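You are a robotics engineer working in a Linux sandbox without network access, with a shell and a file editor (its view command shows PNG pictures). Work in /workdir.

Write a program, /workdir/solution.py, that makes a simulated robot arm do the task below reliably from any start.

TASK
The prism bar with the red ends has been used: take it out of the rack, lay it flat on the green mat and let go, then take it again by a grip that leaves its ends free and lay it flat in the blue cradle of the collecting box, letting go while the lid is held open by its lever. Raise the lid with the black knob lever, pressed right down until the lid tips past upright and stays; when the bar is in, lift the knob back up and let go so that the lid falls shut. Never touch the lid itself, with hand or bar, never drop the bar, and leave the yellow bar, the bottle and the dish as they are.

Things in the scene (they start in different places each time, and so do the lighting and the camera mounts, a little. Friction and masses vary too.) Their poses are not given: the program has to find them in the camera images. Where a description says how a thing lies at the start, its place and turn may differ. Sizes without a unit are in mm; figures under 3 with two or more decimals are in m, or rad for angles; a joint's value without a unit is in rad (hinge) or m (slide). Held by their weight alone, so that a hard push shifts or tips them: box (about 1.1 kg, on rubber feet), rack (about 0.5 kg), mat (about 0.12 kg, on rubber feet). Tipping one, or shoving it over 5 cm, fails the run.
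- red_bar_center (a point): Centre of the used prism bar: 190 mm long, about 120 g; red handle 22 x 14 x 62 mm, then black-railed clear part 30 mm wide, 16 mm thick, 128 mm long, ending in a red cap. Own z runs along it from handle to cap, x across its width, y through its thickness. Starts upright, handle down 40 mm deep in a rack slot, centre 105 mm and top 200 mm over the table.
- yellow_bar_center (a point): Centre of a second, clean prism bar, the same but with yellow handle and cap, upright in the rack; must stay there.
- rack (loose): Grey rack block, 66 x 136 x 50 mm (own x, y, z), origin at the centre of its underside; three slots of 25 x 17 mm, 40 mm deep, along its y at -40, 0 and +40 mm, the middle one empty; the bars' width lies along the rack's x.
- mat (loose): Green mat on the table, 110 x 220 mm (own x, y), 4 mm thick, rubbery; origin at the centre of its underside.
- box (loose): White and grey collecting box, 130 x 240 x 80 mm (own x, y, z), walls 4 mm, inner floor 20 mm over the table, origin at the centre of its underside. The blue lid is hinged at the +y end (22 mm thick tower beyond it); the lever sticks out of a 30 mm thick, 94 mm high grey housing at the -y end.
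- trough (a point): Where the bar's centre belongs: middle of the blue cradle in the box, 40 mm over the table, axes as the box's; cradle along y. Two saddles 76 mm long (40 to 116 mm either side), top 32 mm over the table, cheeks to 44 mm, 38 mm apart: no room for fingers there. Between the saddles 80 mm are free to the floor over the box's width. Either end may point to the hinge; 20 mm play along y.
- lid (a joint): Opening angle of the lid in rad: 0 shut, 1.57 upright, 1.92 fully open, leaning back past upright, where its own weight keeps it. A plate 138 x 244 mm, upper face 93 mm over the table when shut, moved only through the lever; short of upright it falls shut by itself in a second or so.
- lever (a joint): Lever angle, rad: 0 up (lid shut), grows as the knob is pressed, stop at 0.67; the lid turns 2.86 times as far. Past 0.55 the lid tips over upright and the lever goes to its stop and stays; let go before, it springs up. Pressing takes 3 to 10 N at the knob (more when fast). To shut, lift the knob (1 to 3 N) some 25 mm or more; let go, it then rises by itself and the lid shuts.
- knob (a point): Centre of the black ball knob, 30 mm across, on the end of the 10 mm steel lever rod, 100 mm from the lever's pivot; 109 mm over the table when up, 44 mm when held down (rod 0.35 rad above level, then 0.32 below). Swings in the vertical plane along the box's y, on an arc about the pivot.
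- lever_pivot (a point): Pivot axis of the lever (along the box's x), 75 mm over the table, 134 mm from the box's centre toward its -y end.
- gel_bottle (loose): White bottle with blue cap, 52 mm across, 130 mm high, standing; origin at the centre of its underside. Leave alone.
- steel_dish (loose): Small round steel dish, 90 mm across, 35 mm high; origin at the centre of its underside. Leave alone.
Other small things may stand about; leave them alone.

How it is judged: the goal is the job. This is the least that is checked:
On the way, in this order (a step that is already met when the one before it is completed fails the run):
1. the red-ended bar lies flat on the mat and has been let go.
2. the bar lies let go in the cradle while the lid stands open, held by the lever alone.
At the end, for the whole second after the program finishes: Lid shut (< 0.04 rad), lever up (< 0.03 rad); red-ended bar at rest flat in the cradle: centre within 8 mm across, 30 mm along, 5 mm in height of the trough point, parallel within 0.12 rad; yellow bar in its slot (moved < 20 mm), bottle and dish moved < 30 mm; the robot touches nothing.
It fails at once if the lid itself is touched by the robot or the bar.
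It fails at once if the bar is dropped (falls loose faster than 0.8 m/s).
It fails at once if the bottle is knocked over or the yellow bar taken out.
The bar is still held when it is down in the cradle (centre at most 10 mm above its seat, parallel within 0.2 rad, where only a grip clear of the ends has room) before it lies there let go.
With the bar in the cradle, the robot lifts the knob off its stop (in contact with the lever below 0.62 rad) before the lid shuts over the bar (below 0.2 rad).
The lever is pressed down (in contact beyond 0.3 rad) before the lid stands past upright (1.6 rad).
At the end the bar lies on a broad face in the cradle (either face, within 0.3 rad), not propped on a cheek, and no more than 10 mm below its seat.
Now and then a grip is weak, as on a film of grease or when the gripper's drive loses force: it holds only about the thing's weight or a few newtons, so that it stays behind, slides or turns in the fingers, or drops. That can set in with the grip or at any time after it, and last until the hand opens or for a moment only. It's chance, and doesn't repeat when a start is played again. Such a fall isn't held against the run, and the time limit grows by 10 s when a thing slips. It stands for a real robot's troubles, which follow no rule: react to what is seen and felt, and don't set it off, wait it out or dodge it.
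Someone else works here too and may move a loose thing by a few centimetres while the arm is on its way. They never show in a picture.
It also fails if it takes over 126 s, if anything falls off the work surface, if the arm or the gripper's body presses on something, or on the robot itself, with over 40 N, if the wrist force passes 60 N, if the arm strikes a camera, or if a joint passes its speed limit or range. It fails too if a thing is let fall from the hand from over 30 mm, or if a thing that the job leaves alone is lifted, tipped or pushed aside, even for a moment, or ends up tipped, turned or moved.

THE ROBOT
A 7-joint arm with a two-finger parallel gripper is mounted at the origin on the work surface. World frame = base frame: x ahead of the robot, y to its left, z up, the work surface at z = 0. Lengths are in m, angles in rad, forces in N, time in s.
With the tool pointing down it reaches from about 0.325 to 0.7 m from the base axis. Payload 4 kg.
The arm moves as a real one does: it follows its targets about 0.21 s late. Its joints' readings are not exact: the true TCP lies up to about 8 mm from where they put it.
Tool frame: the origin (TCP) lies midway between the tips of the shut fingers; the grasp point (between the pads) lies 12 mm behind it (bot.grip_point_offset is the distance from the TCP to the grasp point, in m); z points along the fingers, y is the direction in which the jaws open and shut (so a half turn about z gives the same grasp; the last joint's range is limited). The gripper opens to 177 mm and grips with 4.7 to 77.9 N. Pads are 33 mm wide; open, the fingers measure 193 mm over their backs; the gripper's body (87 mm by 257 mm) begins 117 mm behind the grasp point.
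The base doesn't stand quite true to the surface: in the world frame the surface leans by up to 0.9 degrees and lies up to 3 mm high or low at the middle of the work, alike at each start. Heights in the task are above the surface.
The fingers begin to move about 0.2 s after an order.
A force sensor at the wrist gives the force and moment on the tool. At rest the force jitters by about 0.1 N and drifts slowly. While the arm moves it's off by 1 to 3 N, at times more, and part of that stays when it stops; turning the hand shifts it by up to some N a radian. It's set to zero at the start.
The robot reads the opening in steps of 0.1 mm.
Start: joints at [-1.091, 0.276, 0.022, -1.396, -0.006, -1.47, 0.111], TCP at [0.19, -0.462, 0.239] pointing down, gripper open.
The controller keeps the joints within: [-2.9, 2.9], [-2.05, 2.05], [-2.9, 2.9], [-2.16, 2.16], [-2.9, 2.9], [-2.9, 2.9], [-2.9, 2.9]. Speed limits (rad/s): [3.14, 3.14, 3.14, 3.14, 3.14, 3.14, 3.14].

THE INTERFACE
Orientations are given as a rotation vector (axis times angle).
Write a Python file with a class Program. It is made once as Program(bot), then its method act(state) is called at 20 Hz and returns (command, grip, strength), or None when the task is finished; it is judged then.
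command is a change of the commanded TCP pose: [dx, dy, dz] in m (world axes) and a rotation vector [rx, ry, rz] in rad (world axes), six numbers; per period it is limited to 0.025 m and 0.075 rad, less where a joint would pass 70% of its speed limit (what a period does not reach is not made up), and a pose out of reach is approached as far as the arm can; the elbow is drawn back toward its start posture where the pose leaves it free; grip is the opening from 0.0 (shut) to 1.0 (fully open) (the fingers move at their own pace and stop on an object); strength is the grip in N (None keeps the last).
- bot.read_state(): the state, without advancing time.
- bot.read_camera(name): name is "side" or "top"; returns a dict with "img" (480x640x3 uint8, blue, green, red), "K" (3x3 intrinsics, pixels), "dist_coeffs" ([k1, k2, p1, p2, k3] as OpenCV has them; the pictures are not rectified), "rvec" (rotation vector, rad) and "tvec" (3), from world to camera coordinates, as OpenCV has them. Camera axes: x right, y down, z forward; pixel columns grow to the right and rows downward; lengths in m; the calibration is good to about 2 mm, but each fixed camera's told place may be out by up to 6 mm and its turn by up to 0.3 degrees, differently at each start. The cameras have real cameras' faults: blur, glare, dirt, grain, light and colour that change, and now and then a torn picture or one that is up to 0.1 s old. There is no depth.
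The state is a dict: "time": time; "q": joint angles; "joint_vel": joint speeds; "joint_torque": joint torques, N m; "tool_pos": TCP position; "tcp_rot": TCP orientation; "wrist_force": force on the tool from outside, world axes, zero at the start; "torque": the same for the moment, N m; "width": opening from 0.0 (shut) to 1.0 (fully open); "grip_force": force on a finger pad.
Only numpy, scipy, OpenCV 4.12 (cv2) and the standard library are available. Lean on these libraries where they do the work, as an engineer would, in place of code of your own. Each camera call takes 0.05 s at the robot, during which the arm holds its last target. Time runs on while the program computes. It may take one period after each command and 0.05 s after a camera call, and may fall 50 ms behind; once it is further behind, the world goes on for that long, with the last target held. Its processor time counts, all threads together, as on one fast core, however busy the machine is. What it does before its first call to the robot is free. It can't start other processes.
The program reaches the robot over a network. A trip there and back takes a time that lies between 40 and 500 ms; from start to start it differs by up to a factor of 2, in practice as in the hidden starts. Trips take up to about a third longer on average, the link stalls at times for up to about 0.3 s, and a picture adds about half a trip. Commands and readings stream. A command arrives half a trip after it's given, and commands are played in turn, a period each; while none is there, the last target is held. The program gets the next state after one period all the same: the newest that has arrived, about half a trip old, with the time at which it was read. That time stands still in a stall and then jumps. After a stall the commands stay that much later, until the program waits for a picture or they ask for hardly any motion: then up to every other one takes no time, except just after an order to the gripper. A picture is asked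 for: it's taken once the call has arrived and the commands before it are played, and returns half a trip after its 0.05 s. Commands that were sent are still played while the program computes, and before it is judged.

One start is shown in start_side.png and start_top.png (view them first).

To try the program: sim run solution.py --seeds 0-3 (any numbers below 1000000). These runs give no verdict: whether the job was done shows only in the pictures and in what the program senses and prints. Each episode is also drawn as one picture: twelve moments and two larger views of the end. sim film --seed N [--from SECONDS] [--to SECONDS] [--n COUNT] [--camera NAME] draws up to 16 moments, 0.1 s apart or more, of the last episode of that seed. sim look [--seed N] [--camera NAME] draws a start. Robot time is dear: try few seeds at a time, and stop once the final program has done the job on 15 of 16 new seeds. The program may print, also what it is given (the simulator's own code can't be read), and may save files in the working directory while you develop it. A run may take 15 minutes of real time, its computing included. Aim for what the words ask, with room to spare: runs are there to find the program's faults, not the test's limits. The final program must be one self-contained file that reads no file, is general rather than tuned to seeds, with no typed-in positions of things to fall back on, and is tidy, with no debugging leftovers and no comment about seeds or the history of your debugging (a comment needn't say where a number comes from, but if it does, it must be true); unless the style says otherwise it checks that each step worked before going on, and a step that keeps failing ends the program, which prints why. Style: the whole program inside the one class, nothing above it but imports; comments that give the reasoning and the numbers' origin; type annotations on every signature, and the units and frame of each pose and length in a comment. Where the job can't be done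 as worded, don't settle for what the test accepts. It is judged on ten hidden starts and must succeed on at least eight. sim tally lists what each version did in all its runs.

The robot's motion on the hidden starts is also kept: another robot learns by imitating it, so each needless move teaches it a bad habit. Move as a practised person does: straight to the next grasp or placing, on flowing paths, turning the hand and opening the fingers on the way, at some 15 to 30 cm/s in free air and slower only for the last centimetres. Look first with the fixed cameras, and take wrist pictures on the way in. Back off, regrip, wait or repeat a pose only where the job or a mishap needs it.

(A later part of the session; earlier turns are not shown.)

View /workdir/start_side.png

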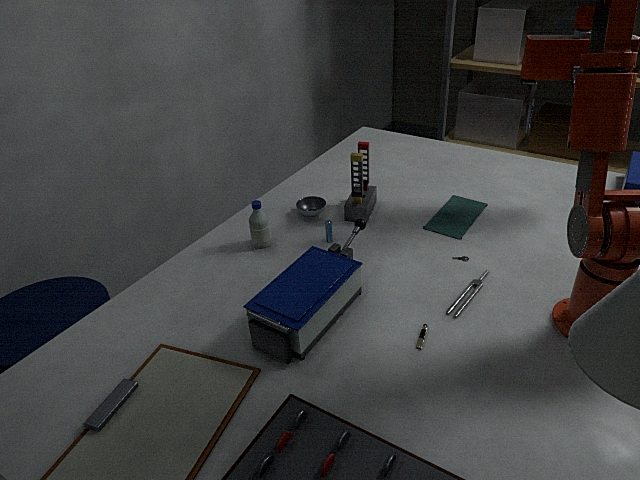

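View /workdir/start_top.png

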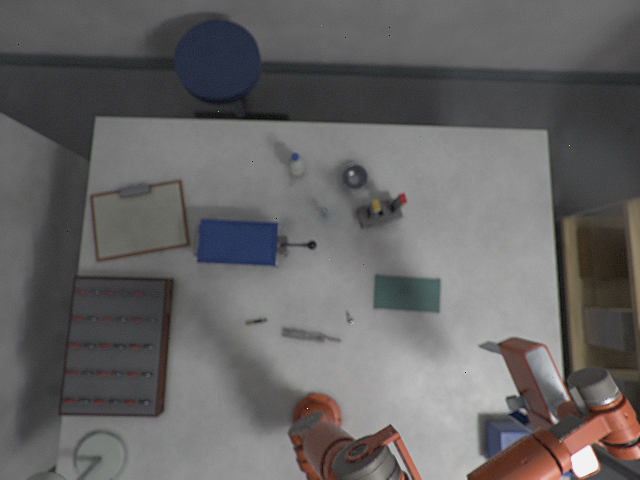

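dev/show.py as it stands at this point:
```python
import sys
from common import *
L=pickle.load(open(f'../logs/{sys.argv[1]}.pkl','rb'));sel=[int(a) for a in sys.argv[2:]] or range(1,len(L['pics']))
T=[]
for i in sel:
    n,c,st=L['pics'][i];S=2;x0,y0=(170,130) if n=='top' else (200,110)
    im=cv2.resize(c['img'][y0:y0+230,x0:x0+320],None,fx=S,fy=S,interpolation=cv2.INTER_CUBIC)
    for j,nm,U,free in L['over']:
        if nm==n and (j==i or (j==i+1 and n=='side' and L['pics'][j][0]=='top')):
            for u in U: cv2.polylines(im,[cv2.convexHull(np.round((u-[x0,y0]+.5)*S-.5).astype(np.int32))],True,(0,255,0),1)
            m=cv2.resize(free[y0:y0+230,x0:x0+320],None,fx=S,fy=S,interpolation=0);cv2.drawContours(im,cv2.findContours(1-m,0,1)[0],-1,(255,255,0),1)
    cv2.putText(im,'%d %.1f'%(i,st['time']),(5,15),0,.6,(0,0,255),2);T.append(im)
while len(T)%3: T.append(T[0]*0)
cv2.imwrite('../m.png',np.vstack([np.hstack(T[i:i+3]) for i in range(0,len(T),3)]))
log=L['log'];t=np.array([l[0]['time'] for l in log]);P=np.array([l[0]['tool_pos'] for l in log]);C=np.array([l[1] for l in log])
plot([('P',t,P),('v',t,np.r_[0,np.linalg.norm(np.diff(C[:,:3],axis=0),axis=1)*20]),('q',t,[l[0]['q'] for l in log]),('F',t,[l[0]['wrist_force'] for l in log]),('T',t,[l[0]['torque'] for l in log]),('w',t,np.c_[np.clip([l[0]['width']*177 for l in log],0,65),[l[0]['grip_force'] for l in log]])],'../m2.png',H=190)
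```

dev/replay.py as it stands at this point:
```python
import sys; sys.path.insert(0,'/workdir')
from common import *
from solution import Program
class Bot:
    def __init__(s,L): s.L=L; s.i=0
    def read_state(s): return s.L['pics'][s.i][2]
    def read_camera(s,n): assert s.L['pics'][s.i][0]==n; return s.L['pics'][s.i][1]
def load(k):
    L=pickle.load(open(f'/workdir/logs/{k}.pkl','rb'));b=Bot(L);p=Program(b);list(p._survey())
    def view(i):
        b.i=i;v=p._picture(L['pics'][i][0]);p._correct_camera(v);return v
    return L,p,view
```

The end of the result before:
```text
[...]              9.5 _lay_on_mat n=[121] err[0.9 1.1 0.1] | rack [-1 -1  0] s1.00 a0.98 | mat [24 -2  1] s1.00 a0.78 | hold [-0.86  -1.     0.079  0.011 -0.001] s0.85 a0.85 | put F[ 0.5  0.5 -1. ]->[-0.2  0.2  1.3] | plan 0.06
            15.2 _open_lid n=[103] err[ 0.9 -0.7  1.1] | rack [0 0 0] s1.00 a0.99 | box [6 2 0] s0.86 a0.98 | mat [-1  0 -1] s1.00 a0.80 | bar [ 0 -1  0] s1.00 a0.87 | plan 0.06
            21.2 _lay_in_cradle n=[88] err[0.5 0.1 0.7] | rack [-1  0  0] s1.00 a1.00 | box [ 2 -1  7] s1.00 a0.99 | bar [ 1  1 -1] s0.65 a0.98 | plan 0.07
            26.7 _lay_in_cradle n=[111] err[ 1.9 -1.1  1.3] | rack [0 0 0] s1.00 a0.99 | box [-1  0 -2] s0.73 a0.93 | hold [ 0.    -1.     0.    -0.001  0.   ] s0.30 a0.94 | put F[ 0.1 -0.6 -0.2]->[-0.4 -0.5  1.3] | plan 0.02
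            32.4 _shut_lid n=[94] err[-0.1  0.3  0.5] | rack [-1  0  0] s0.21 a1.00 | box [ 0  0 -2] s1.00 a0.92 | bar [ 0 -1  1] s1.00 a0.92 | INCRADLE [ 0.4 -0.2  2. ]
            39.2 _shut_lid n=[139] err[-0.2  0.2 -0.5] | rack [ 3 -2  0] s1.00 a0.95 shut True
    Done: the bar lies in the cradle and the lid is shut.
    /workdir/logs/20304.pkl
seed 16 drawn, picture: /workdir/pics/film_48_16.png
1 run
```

```bash
cd /workdir/dev; python3 show.py 25570; cp ../m2.png ../m3.png; python3 show.py 9017
```

View /workdir/m2.png

View /workdir/m3.png

View /workdir/m.png

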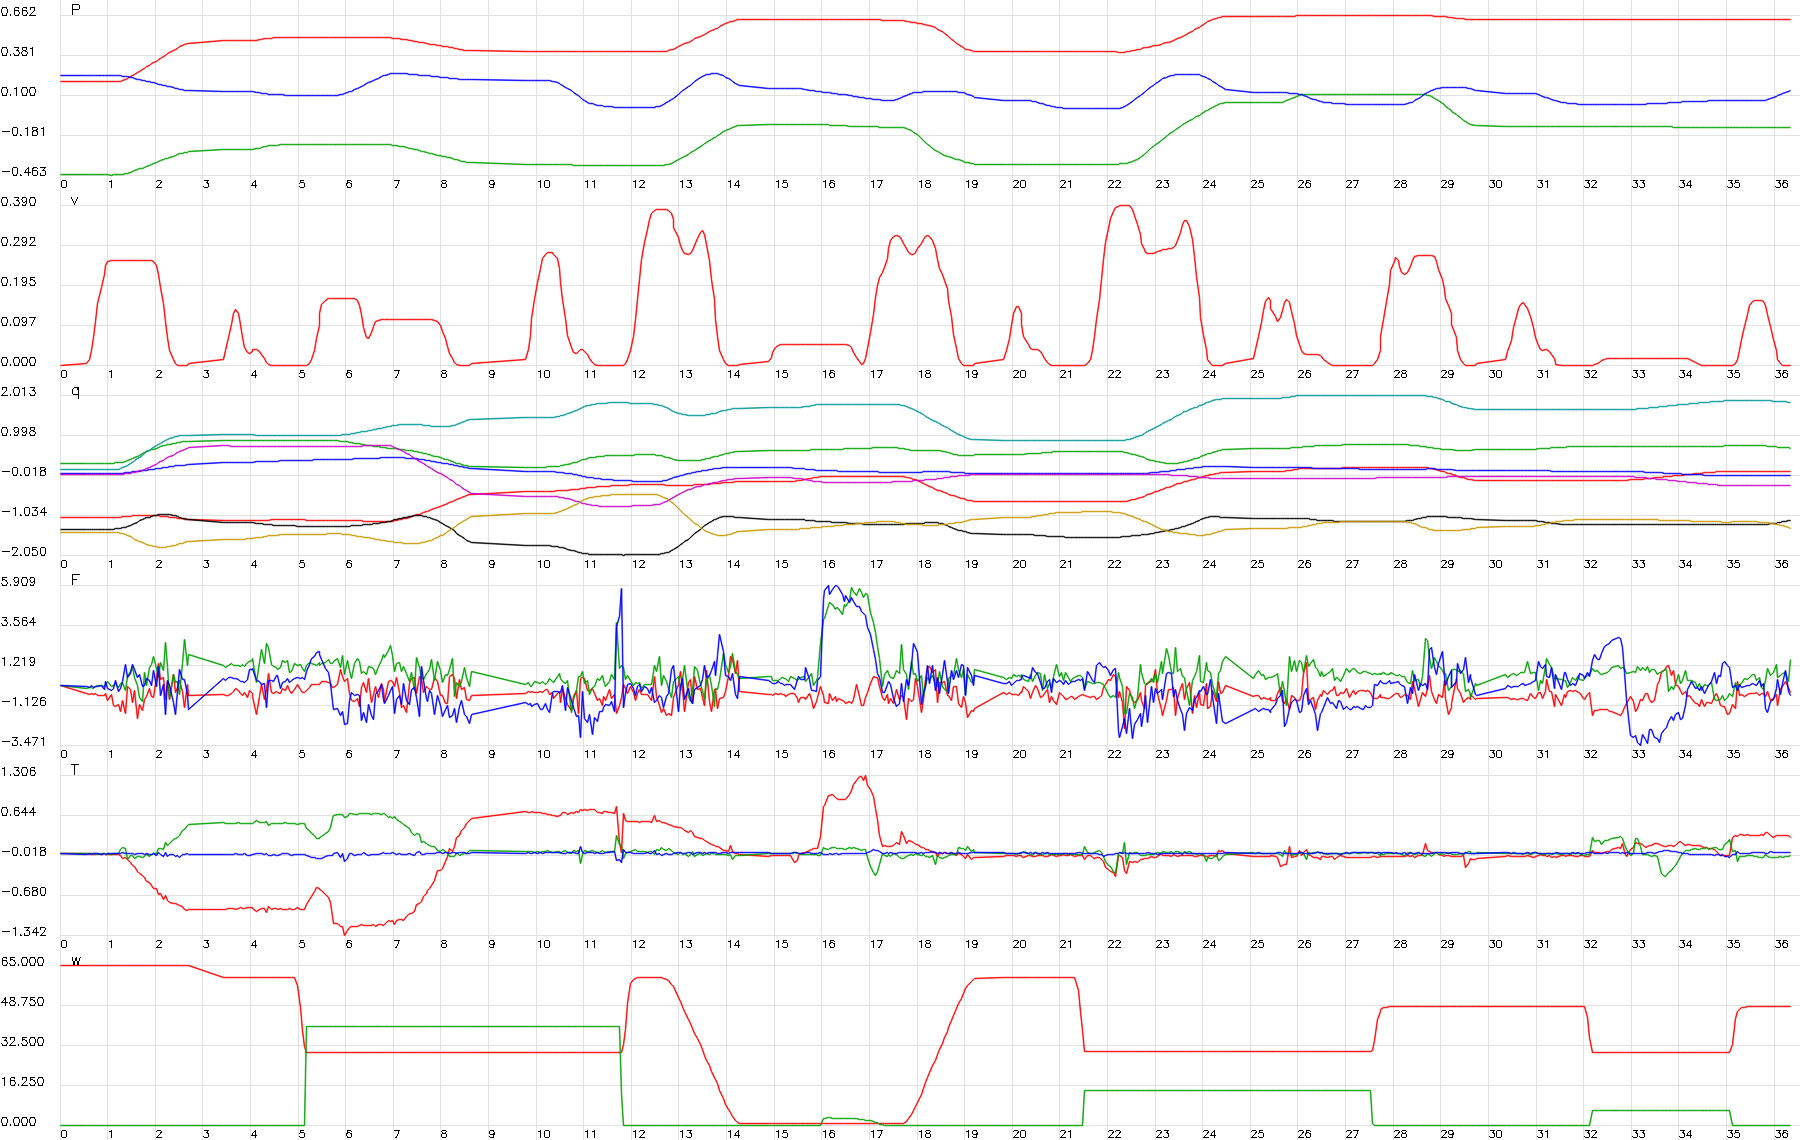

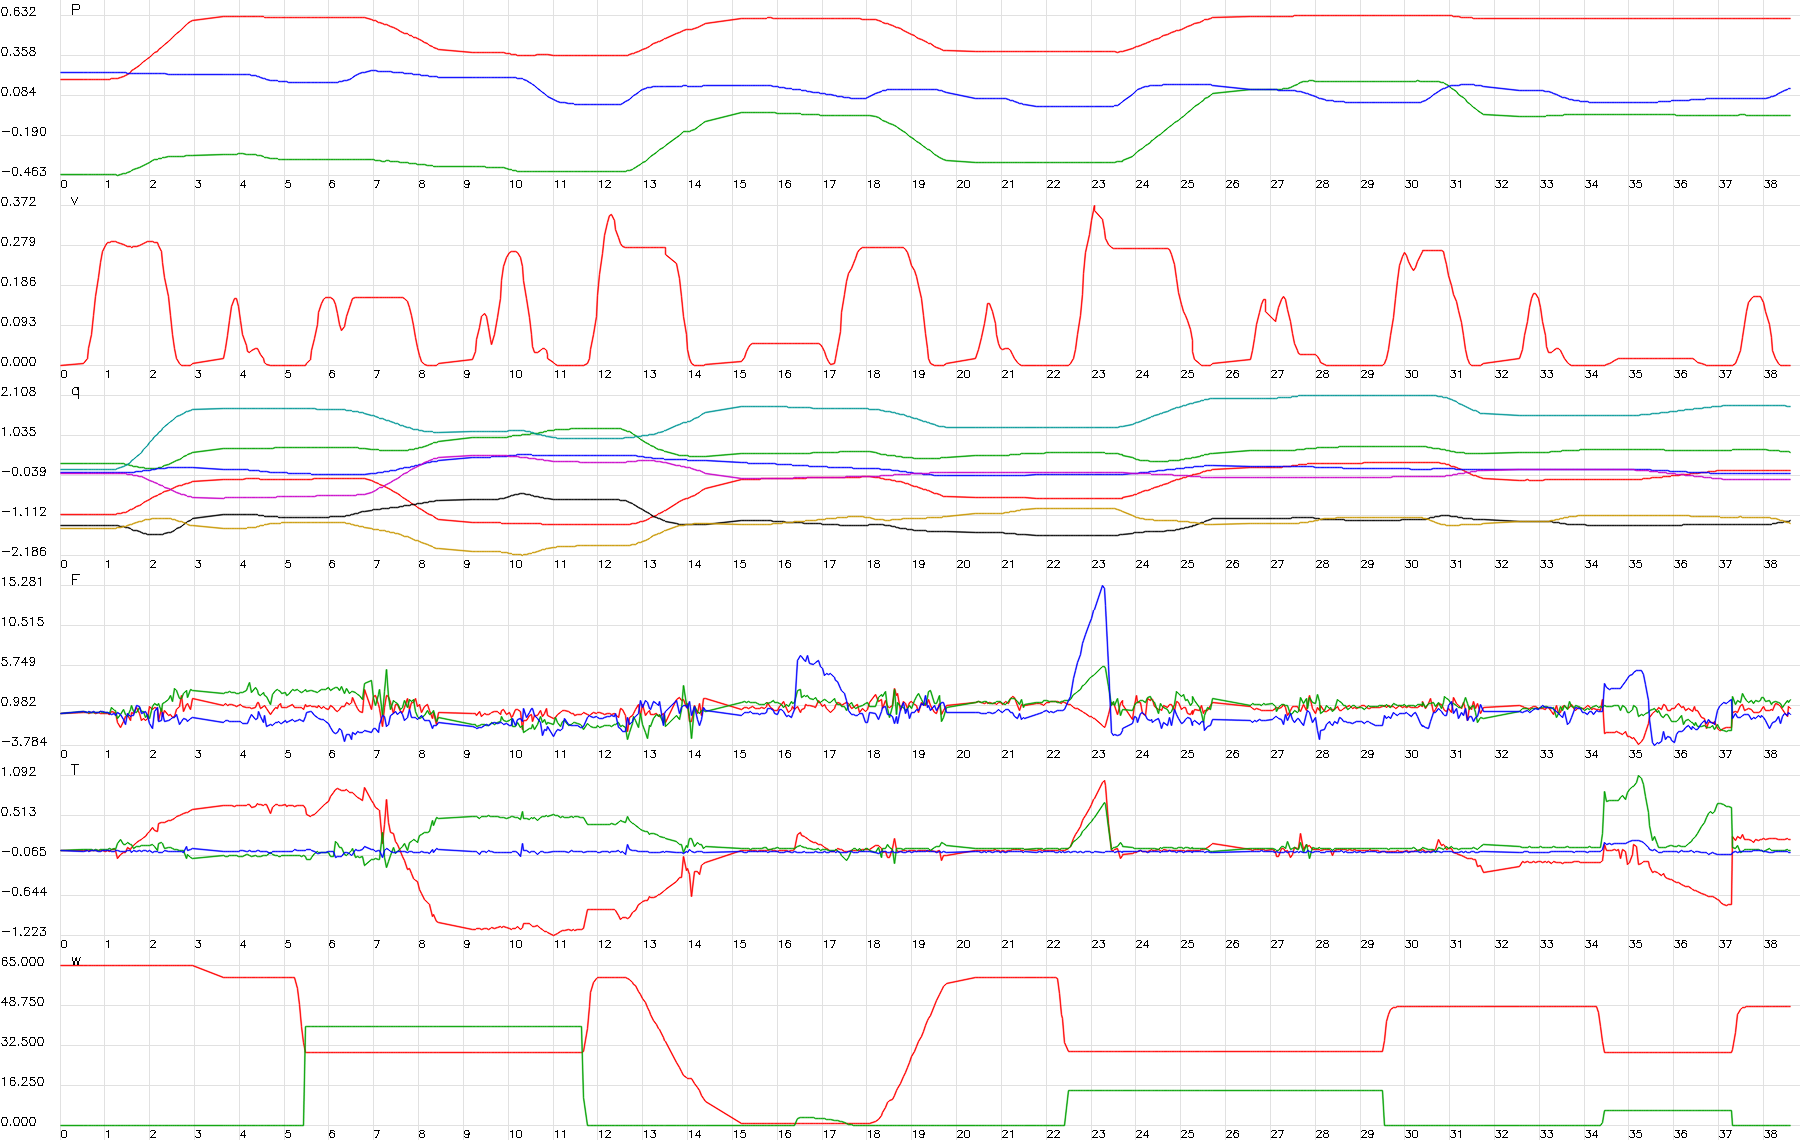

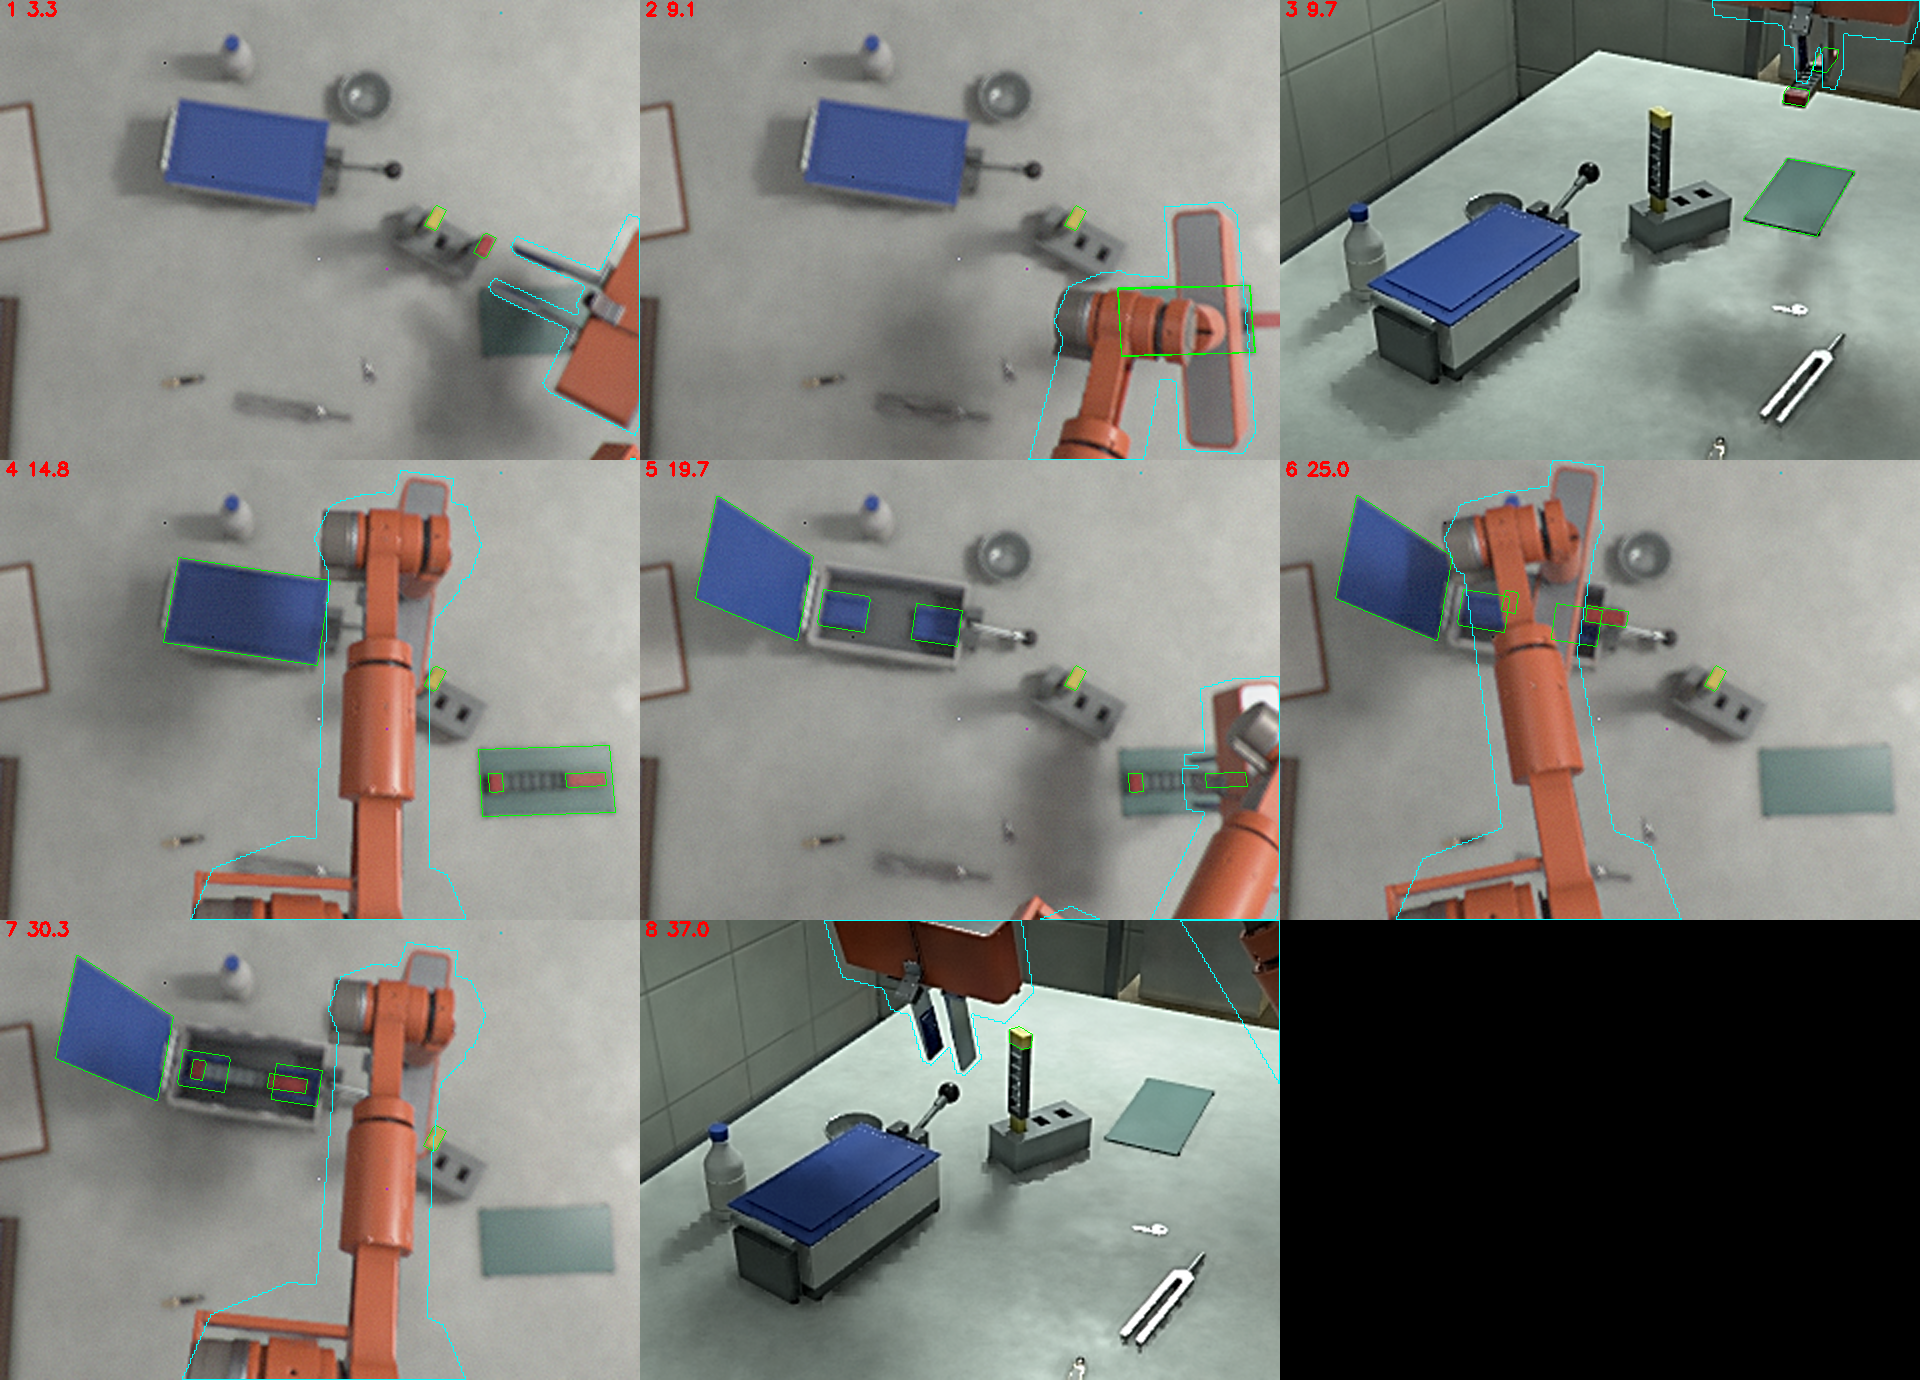

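```bash
cd /workdir/dev; python3 - <<'E'
from replay import *
L,p,view=load(25570)
for l in L['log']:
    s=l[0];p.state=s
    if 21.6<s['time']<23.6: print(round(s['time'],2),(p._measured_pose()[:3]*1000).round(2),(l[1][:3]*1000).round(2),s['wrist_force'].round(1),round(s['width']*177,1),round(s['grip_force'],1))
E
```

```text
21.79 [ 377.27 -382.1    10.2 ] [ 376.88 -382.11    6.5 ] [ 1.2  1.3 -0.1] 60.1 0.0
21.86 [ 377.19 -382.15    8.81] [ 376.88 -382.11    6.5 ] [1.2 1.3 0. ] 60.1 0.0
21.91 [ 377.16 -382.2     8.17] [ 376.88 -382.11    6.5 ] [1.1 1.3 0. ] 60.1 0.0
21.95 [ 377.17 -382.24    7.83] [ 376.88 -382.11    6.5 ] [0.9 1.5 0.2] 60.1 0.0
22.0 [ 377.17 -382.27    7.56] [ 376.88 -382.11    6.5 ] [1.3 1.5 0.3] 60.1 0.0
22.07 [ 377.17 -382.3     7.28] [ 376.88 -382.11    6.5 ] [1.3 1.4 0.1] 60.1 0.0
22.1 [ 377.18 -382.29    7.15] [ 376.88 -382.11    6.5 ] [1.3 1.3 0.2] 60.1 0.0
22.16 [ 377.15 -382.25    6.95] [ 376.88 -382.11    6.5 ] [1.4 1.4 0.1] 60.1 0.0
22.21 [ 377.15 -382.23    6.84] [ 376.88 -382.11    6.5 ] [1.4 1.4 0.2] 60.1 0.0
22.24 [ 377.14 -382.22    6.79] [ 376.88 -382.11    6.5 ] [1.4 1.3 0.3] 59.7 0.0
22.3 [ 377.11 -382.21    6.69] [ 376.88 -382.11    6.5 ] [1.3 1.3 0.4] 53.2 0.0
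22.35 [ 377.09 -382.17    6.61] [ 376.88 -382.11    6.5 ] [1.2 1.4 0.4] 44.7 0.0
22.36 [ 377.09 -382.15    6.6 ] [ 376.88 -382.11    6.5 ] [1.4 1.5 0.3] 43.1 0.0
22.41 [ 377.08 -382.14    6.53] [ 376.88 -382.11    6.5 ] [1.3 1.5 0.4] 33.6 0.0
22.49 [ 376.84 -381.96    6.5 ] [ 376.88 -382.11    6.5 ] [1.1 1.5 1.5] 29.9 14.0
22.54 [ 376.84 -381.97    6.5 ] [ 376.88 -382.11    6.65] [1.  1.7 2. ] 29.9 14.0
22.61 [ 376.84 -381.97    6.48] [ 376.88 -382.11    7.37] [0.7 2.2 4.1] 29.9 14.0
22.66 [ 376.84 -381.96    6.47] [ 376.88 -382.11    9.23] [0.6 2.4 5.1] 29.9 14.0
22.71 [ 376.83 -381.96    6.46] [ 376.95 -381.98   12.79] [0.5 2.6 6.1] 29.9 14.0
22.76 [ 376.84 -381.97    6.45] [ 377.27 -381.34   18.47] [0.4 2.9 7. ] 29.9 14.0
22.82 [ 376.83 -381.96    6.44] [ 378.1  -379.7    26.43] [0.2 3.3 8.3] 29.9 14.0
22.84 [ 376.83 -381.96    6.44] [ 379.69 -376.54   36.5 ] [0.1 3.3 8.7] 29.9 14.0
22.88 [ 376.83 -381.96    6.43] [ 382.22 -371.51   48.28] [-0.   3.5  9.4] 29.9 14.0
22.96 [ 376.84 -381.97    6.42] [ 385.76 -364.47   61.2 ] [-0.3  4.1 10.7] 29.9 14.0
23.0 [ 376.85 -381.97    6.42] [ 390.25 -355.55   74.68] [-0.4  4.3 11.3] 29.9 14.0
23.06 [ 376.83 -381.97    6.4 ] [ 395.5  -345.11   88.32] [-0.6  4.5 12.2] 29.9 14.0
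23.07 [ 376.84 -381.97    6.4 ] [ 401.26 -333.68  101.8 ] [-0.6  4.6 12.4] 29.9 14.0
23.07 [ 376.84 -381.97    6.4 ] [ 407.26 -321.74  114.72] [-0.6  4.6 12.4] 29.9 14.0
23.07 [ 376.84 -381.97    6.4 ] [ 413.34 -309.66  126.5 ] [-0.6  4.6 12.4] 29.9 14.0
23.26 [ 376.83 -381.98    6.37] [ 419.42 -297.58  136.57] [-1.5  5.6 15.3] 29.9 14.0
23.31 [ 376.85 -381.98    6.39] [ 425.49 -285.51  144.53] [-1.7  5.6 14.8] 29.9 14.0
23.33 [ 376.85 -381.98    6.4 ] [ 431.57 -273.43  150.21] [-1.4  5.3 12.8] 29.9 14.0
23.38 [ 376.83 -381.97    6.46] [ 437.64 -261.36  153.77] [-0.2  3.2  5.7] 29.9 14.0
23.46 [ 376.95 -381.78    7.21] [ 443.72 -249.28  155.63] [ 1.3  1.  -2.3] 29.9 14.0
23.51 [ 375.81 -380.6    10.13] [ 449.8  -237.21  156.35] [ 1.   1.4 -2.6] 29.9 14.0
23.53 [ 375.03 -379.81   12.5 ] [ 455.87 -225.13  156.5 ] [ 0.9  0.9 -2.6] 29.9 14.0
23.58 [ 373.83 -378.51   19.16] [ 461.95 -213.05  156.5 ] [-0.2  1.8 -2.7] 29.9 14.0
```

```bash
cd /workdir/dev; python3 - <<'E'
from replay import *
for k in (25570,9017,19777,20304):
    L,p,view=load(k);log=L['log'];M=[]
    for l in log: p.state=l[0];M.append(p._measured_pose())
    M=np.array(M);G=np.array([l[0]['grip_force'] for l in log]);i=np.argmax(G>30)
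    d=np.linalg.norm(M[i:,:2]-M[i,:2],axis=1);print(k,'rack exit from z %.3f'%M[i,2],[(t,round(M[i+np.argmax(d>t/1000),2],3)) for t in(1.5,3,6,12)],'tilt at .03: z',M[i+np.argmax(abs(M[i:,4]-M[i,4])>.03),2].round(3))
    j=np.where((G>10)&(G<20))[0][-1];d=np.linalg.norm(M[:,:2]-M[j,:2],axis=1)
    print('  entry',[(z,round(d[np.where(M[:j,2]>z)[0][-1]]*1000,1)) for z in(.11,.1,.085,.06,.047)],'exit',[(z,round(d[j+np.argmax(M[j:,2]>z)]*1000,1)) for z in(.05,.07,.085,.1,.12)])
    j=np.where(G>30)[0][-1];d=np.linalg.norm(M[:,:2]-M[j,:2],axis=1);print('  mat exit',[(z,round(d[j+np.argmax(M[j:,2]>M[j,2]+z)]*1000,1)) for z in(.005,.01,.015,.02,.04)], 'z at release',M[j,2].round(4))
E
```

```text
25570 rack exit from z 0.173 [(1.5, np.float64(0.239)), (3, np.float64(0.252)), (6, np.float64(0.252)), (12, np.float64(0.252))] tilt at .03: z 0.252
  entry [(0.11, np.float64(17.0)), (0.1, np.float64(2.2)), (0.085, np.float64(4.0)), (0.06, np.float64(2.7)), (0.047, np.float64(3.1))] exit [(0.05, np.float64(1.1)), (0.07, np.float64(1.3)), (0.085, np.float64(1.0)), (0.1, np.float64(1.8)), (0.12, np.float64(6.5))]
  mat exit [(0.005, np.float64(2.3)), (0.01, np.float64(3.8)), (0.015, np.float64(3.8)), (0.02, np.float64(6.1)), (0.04, np.float64(19.7))] z at release 0.0221
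9017 rack exit from z 0.098 [(1.5, np.float64(0.1)), (3, np.float64(0.247)), (6, np.float64(0.252)), (12, np.float64(0.253))] tilt at .03: z 0.25
  entry [(0.11, np.float64(21.3)), (0.1, np.float64(4.2)), (0.085, np.float64(3.0)), (0.06, np.float64(1.5)), (0.047, np.float64(2.0))] exit [(0.05, np.float64(1.5)), (0.07, np.float64(1.0)), (0.085, np.float64(0.8)), (0.1, np.float64(1.5)), (0.12, np.float64(10.9))]
  mat exit [(0.005, np.float64(2.3)), (0.01, np.float64(2.1)), (0.015, np.float64(2.5)), (0.02, np.float64(2.5)), (0.04, np.float64(20.5))] z at release 0.0172
19777 rack exit from z 0.174 [(1.5, np.float64(0.176)), (3, np.float64(0.252)), (6, np.float64(0.253)), (12, np.float64(0.254))] tilt at .03: z 0.25
  entry [(0.11, np.float64(11.9)), (0.1, np.float64(3.9)), (0.085, np.float64(2.9)), (0.06, np.float64(1.6)), (0.047, np.float64(2.4))] exit [(0.05, np.float64(0.5)), (0.07, np.float64(1.4)), (0.085, np.float64(1.3)), (0.1, np.float64(1.2)), (0.12, np.float64(7.5))]
  mat exit [(0.005, np.float64(1.2)), (0.01, np.float64(1.6)), (0.015, np.float64(1.9)), (0.02, np.float64(1.9)), (0.04, np.float64(12.3))] z at release 0.0216
20304 rack exit from z 0.176 [(1.5, np.float64(0.176)), (3, np.float64(0.243)), (6, np.float64(0.253)), (12, np.float64(0.253))] tilt at .03: z 0.247
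  entry [(0.11, np.float64(20.7)), (0.1, np.float64(3.4)), (0.085, np.float64(4.1)), (0.06, np.float64(2.6)), (0.047, np.float64(2.9))] exit [(0.05, np.float64(0.3)), (0.07, np.float64(1.2)), (0.085, np.float64(1.3)), (0.1, np.float64(1.3)), (0.12, np.float64(9.7))]
  mat exit [(0.005, np.float64(1.9)), (0.01, np.float64(1.9)), (0.015, np.float64(3.0)), (0.02, np.float64(4.4)), (0.04, np.float64(18.0))] z at release 0.021
```

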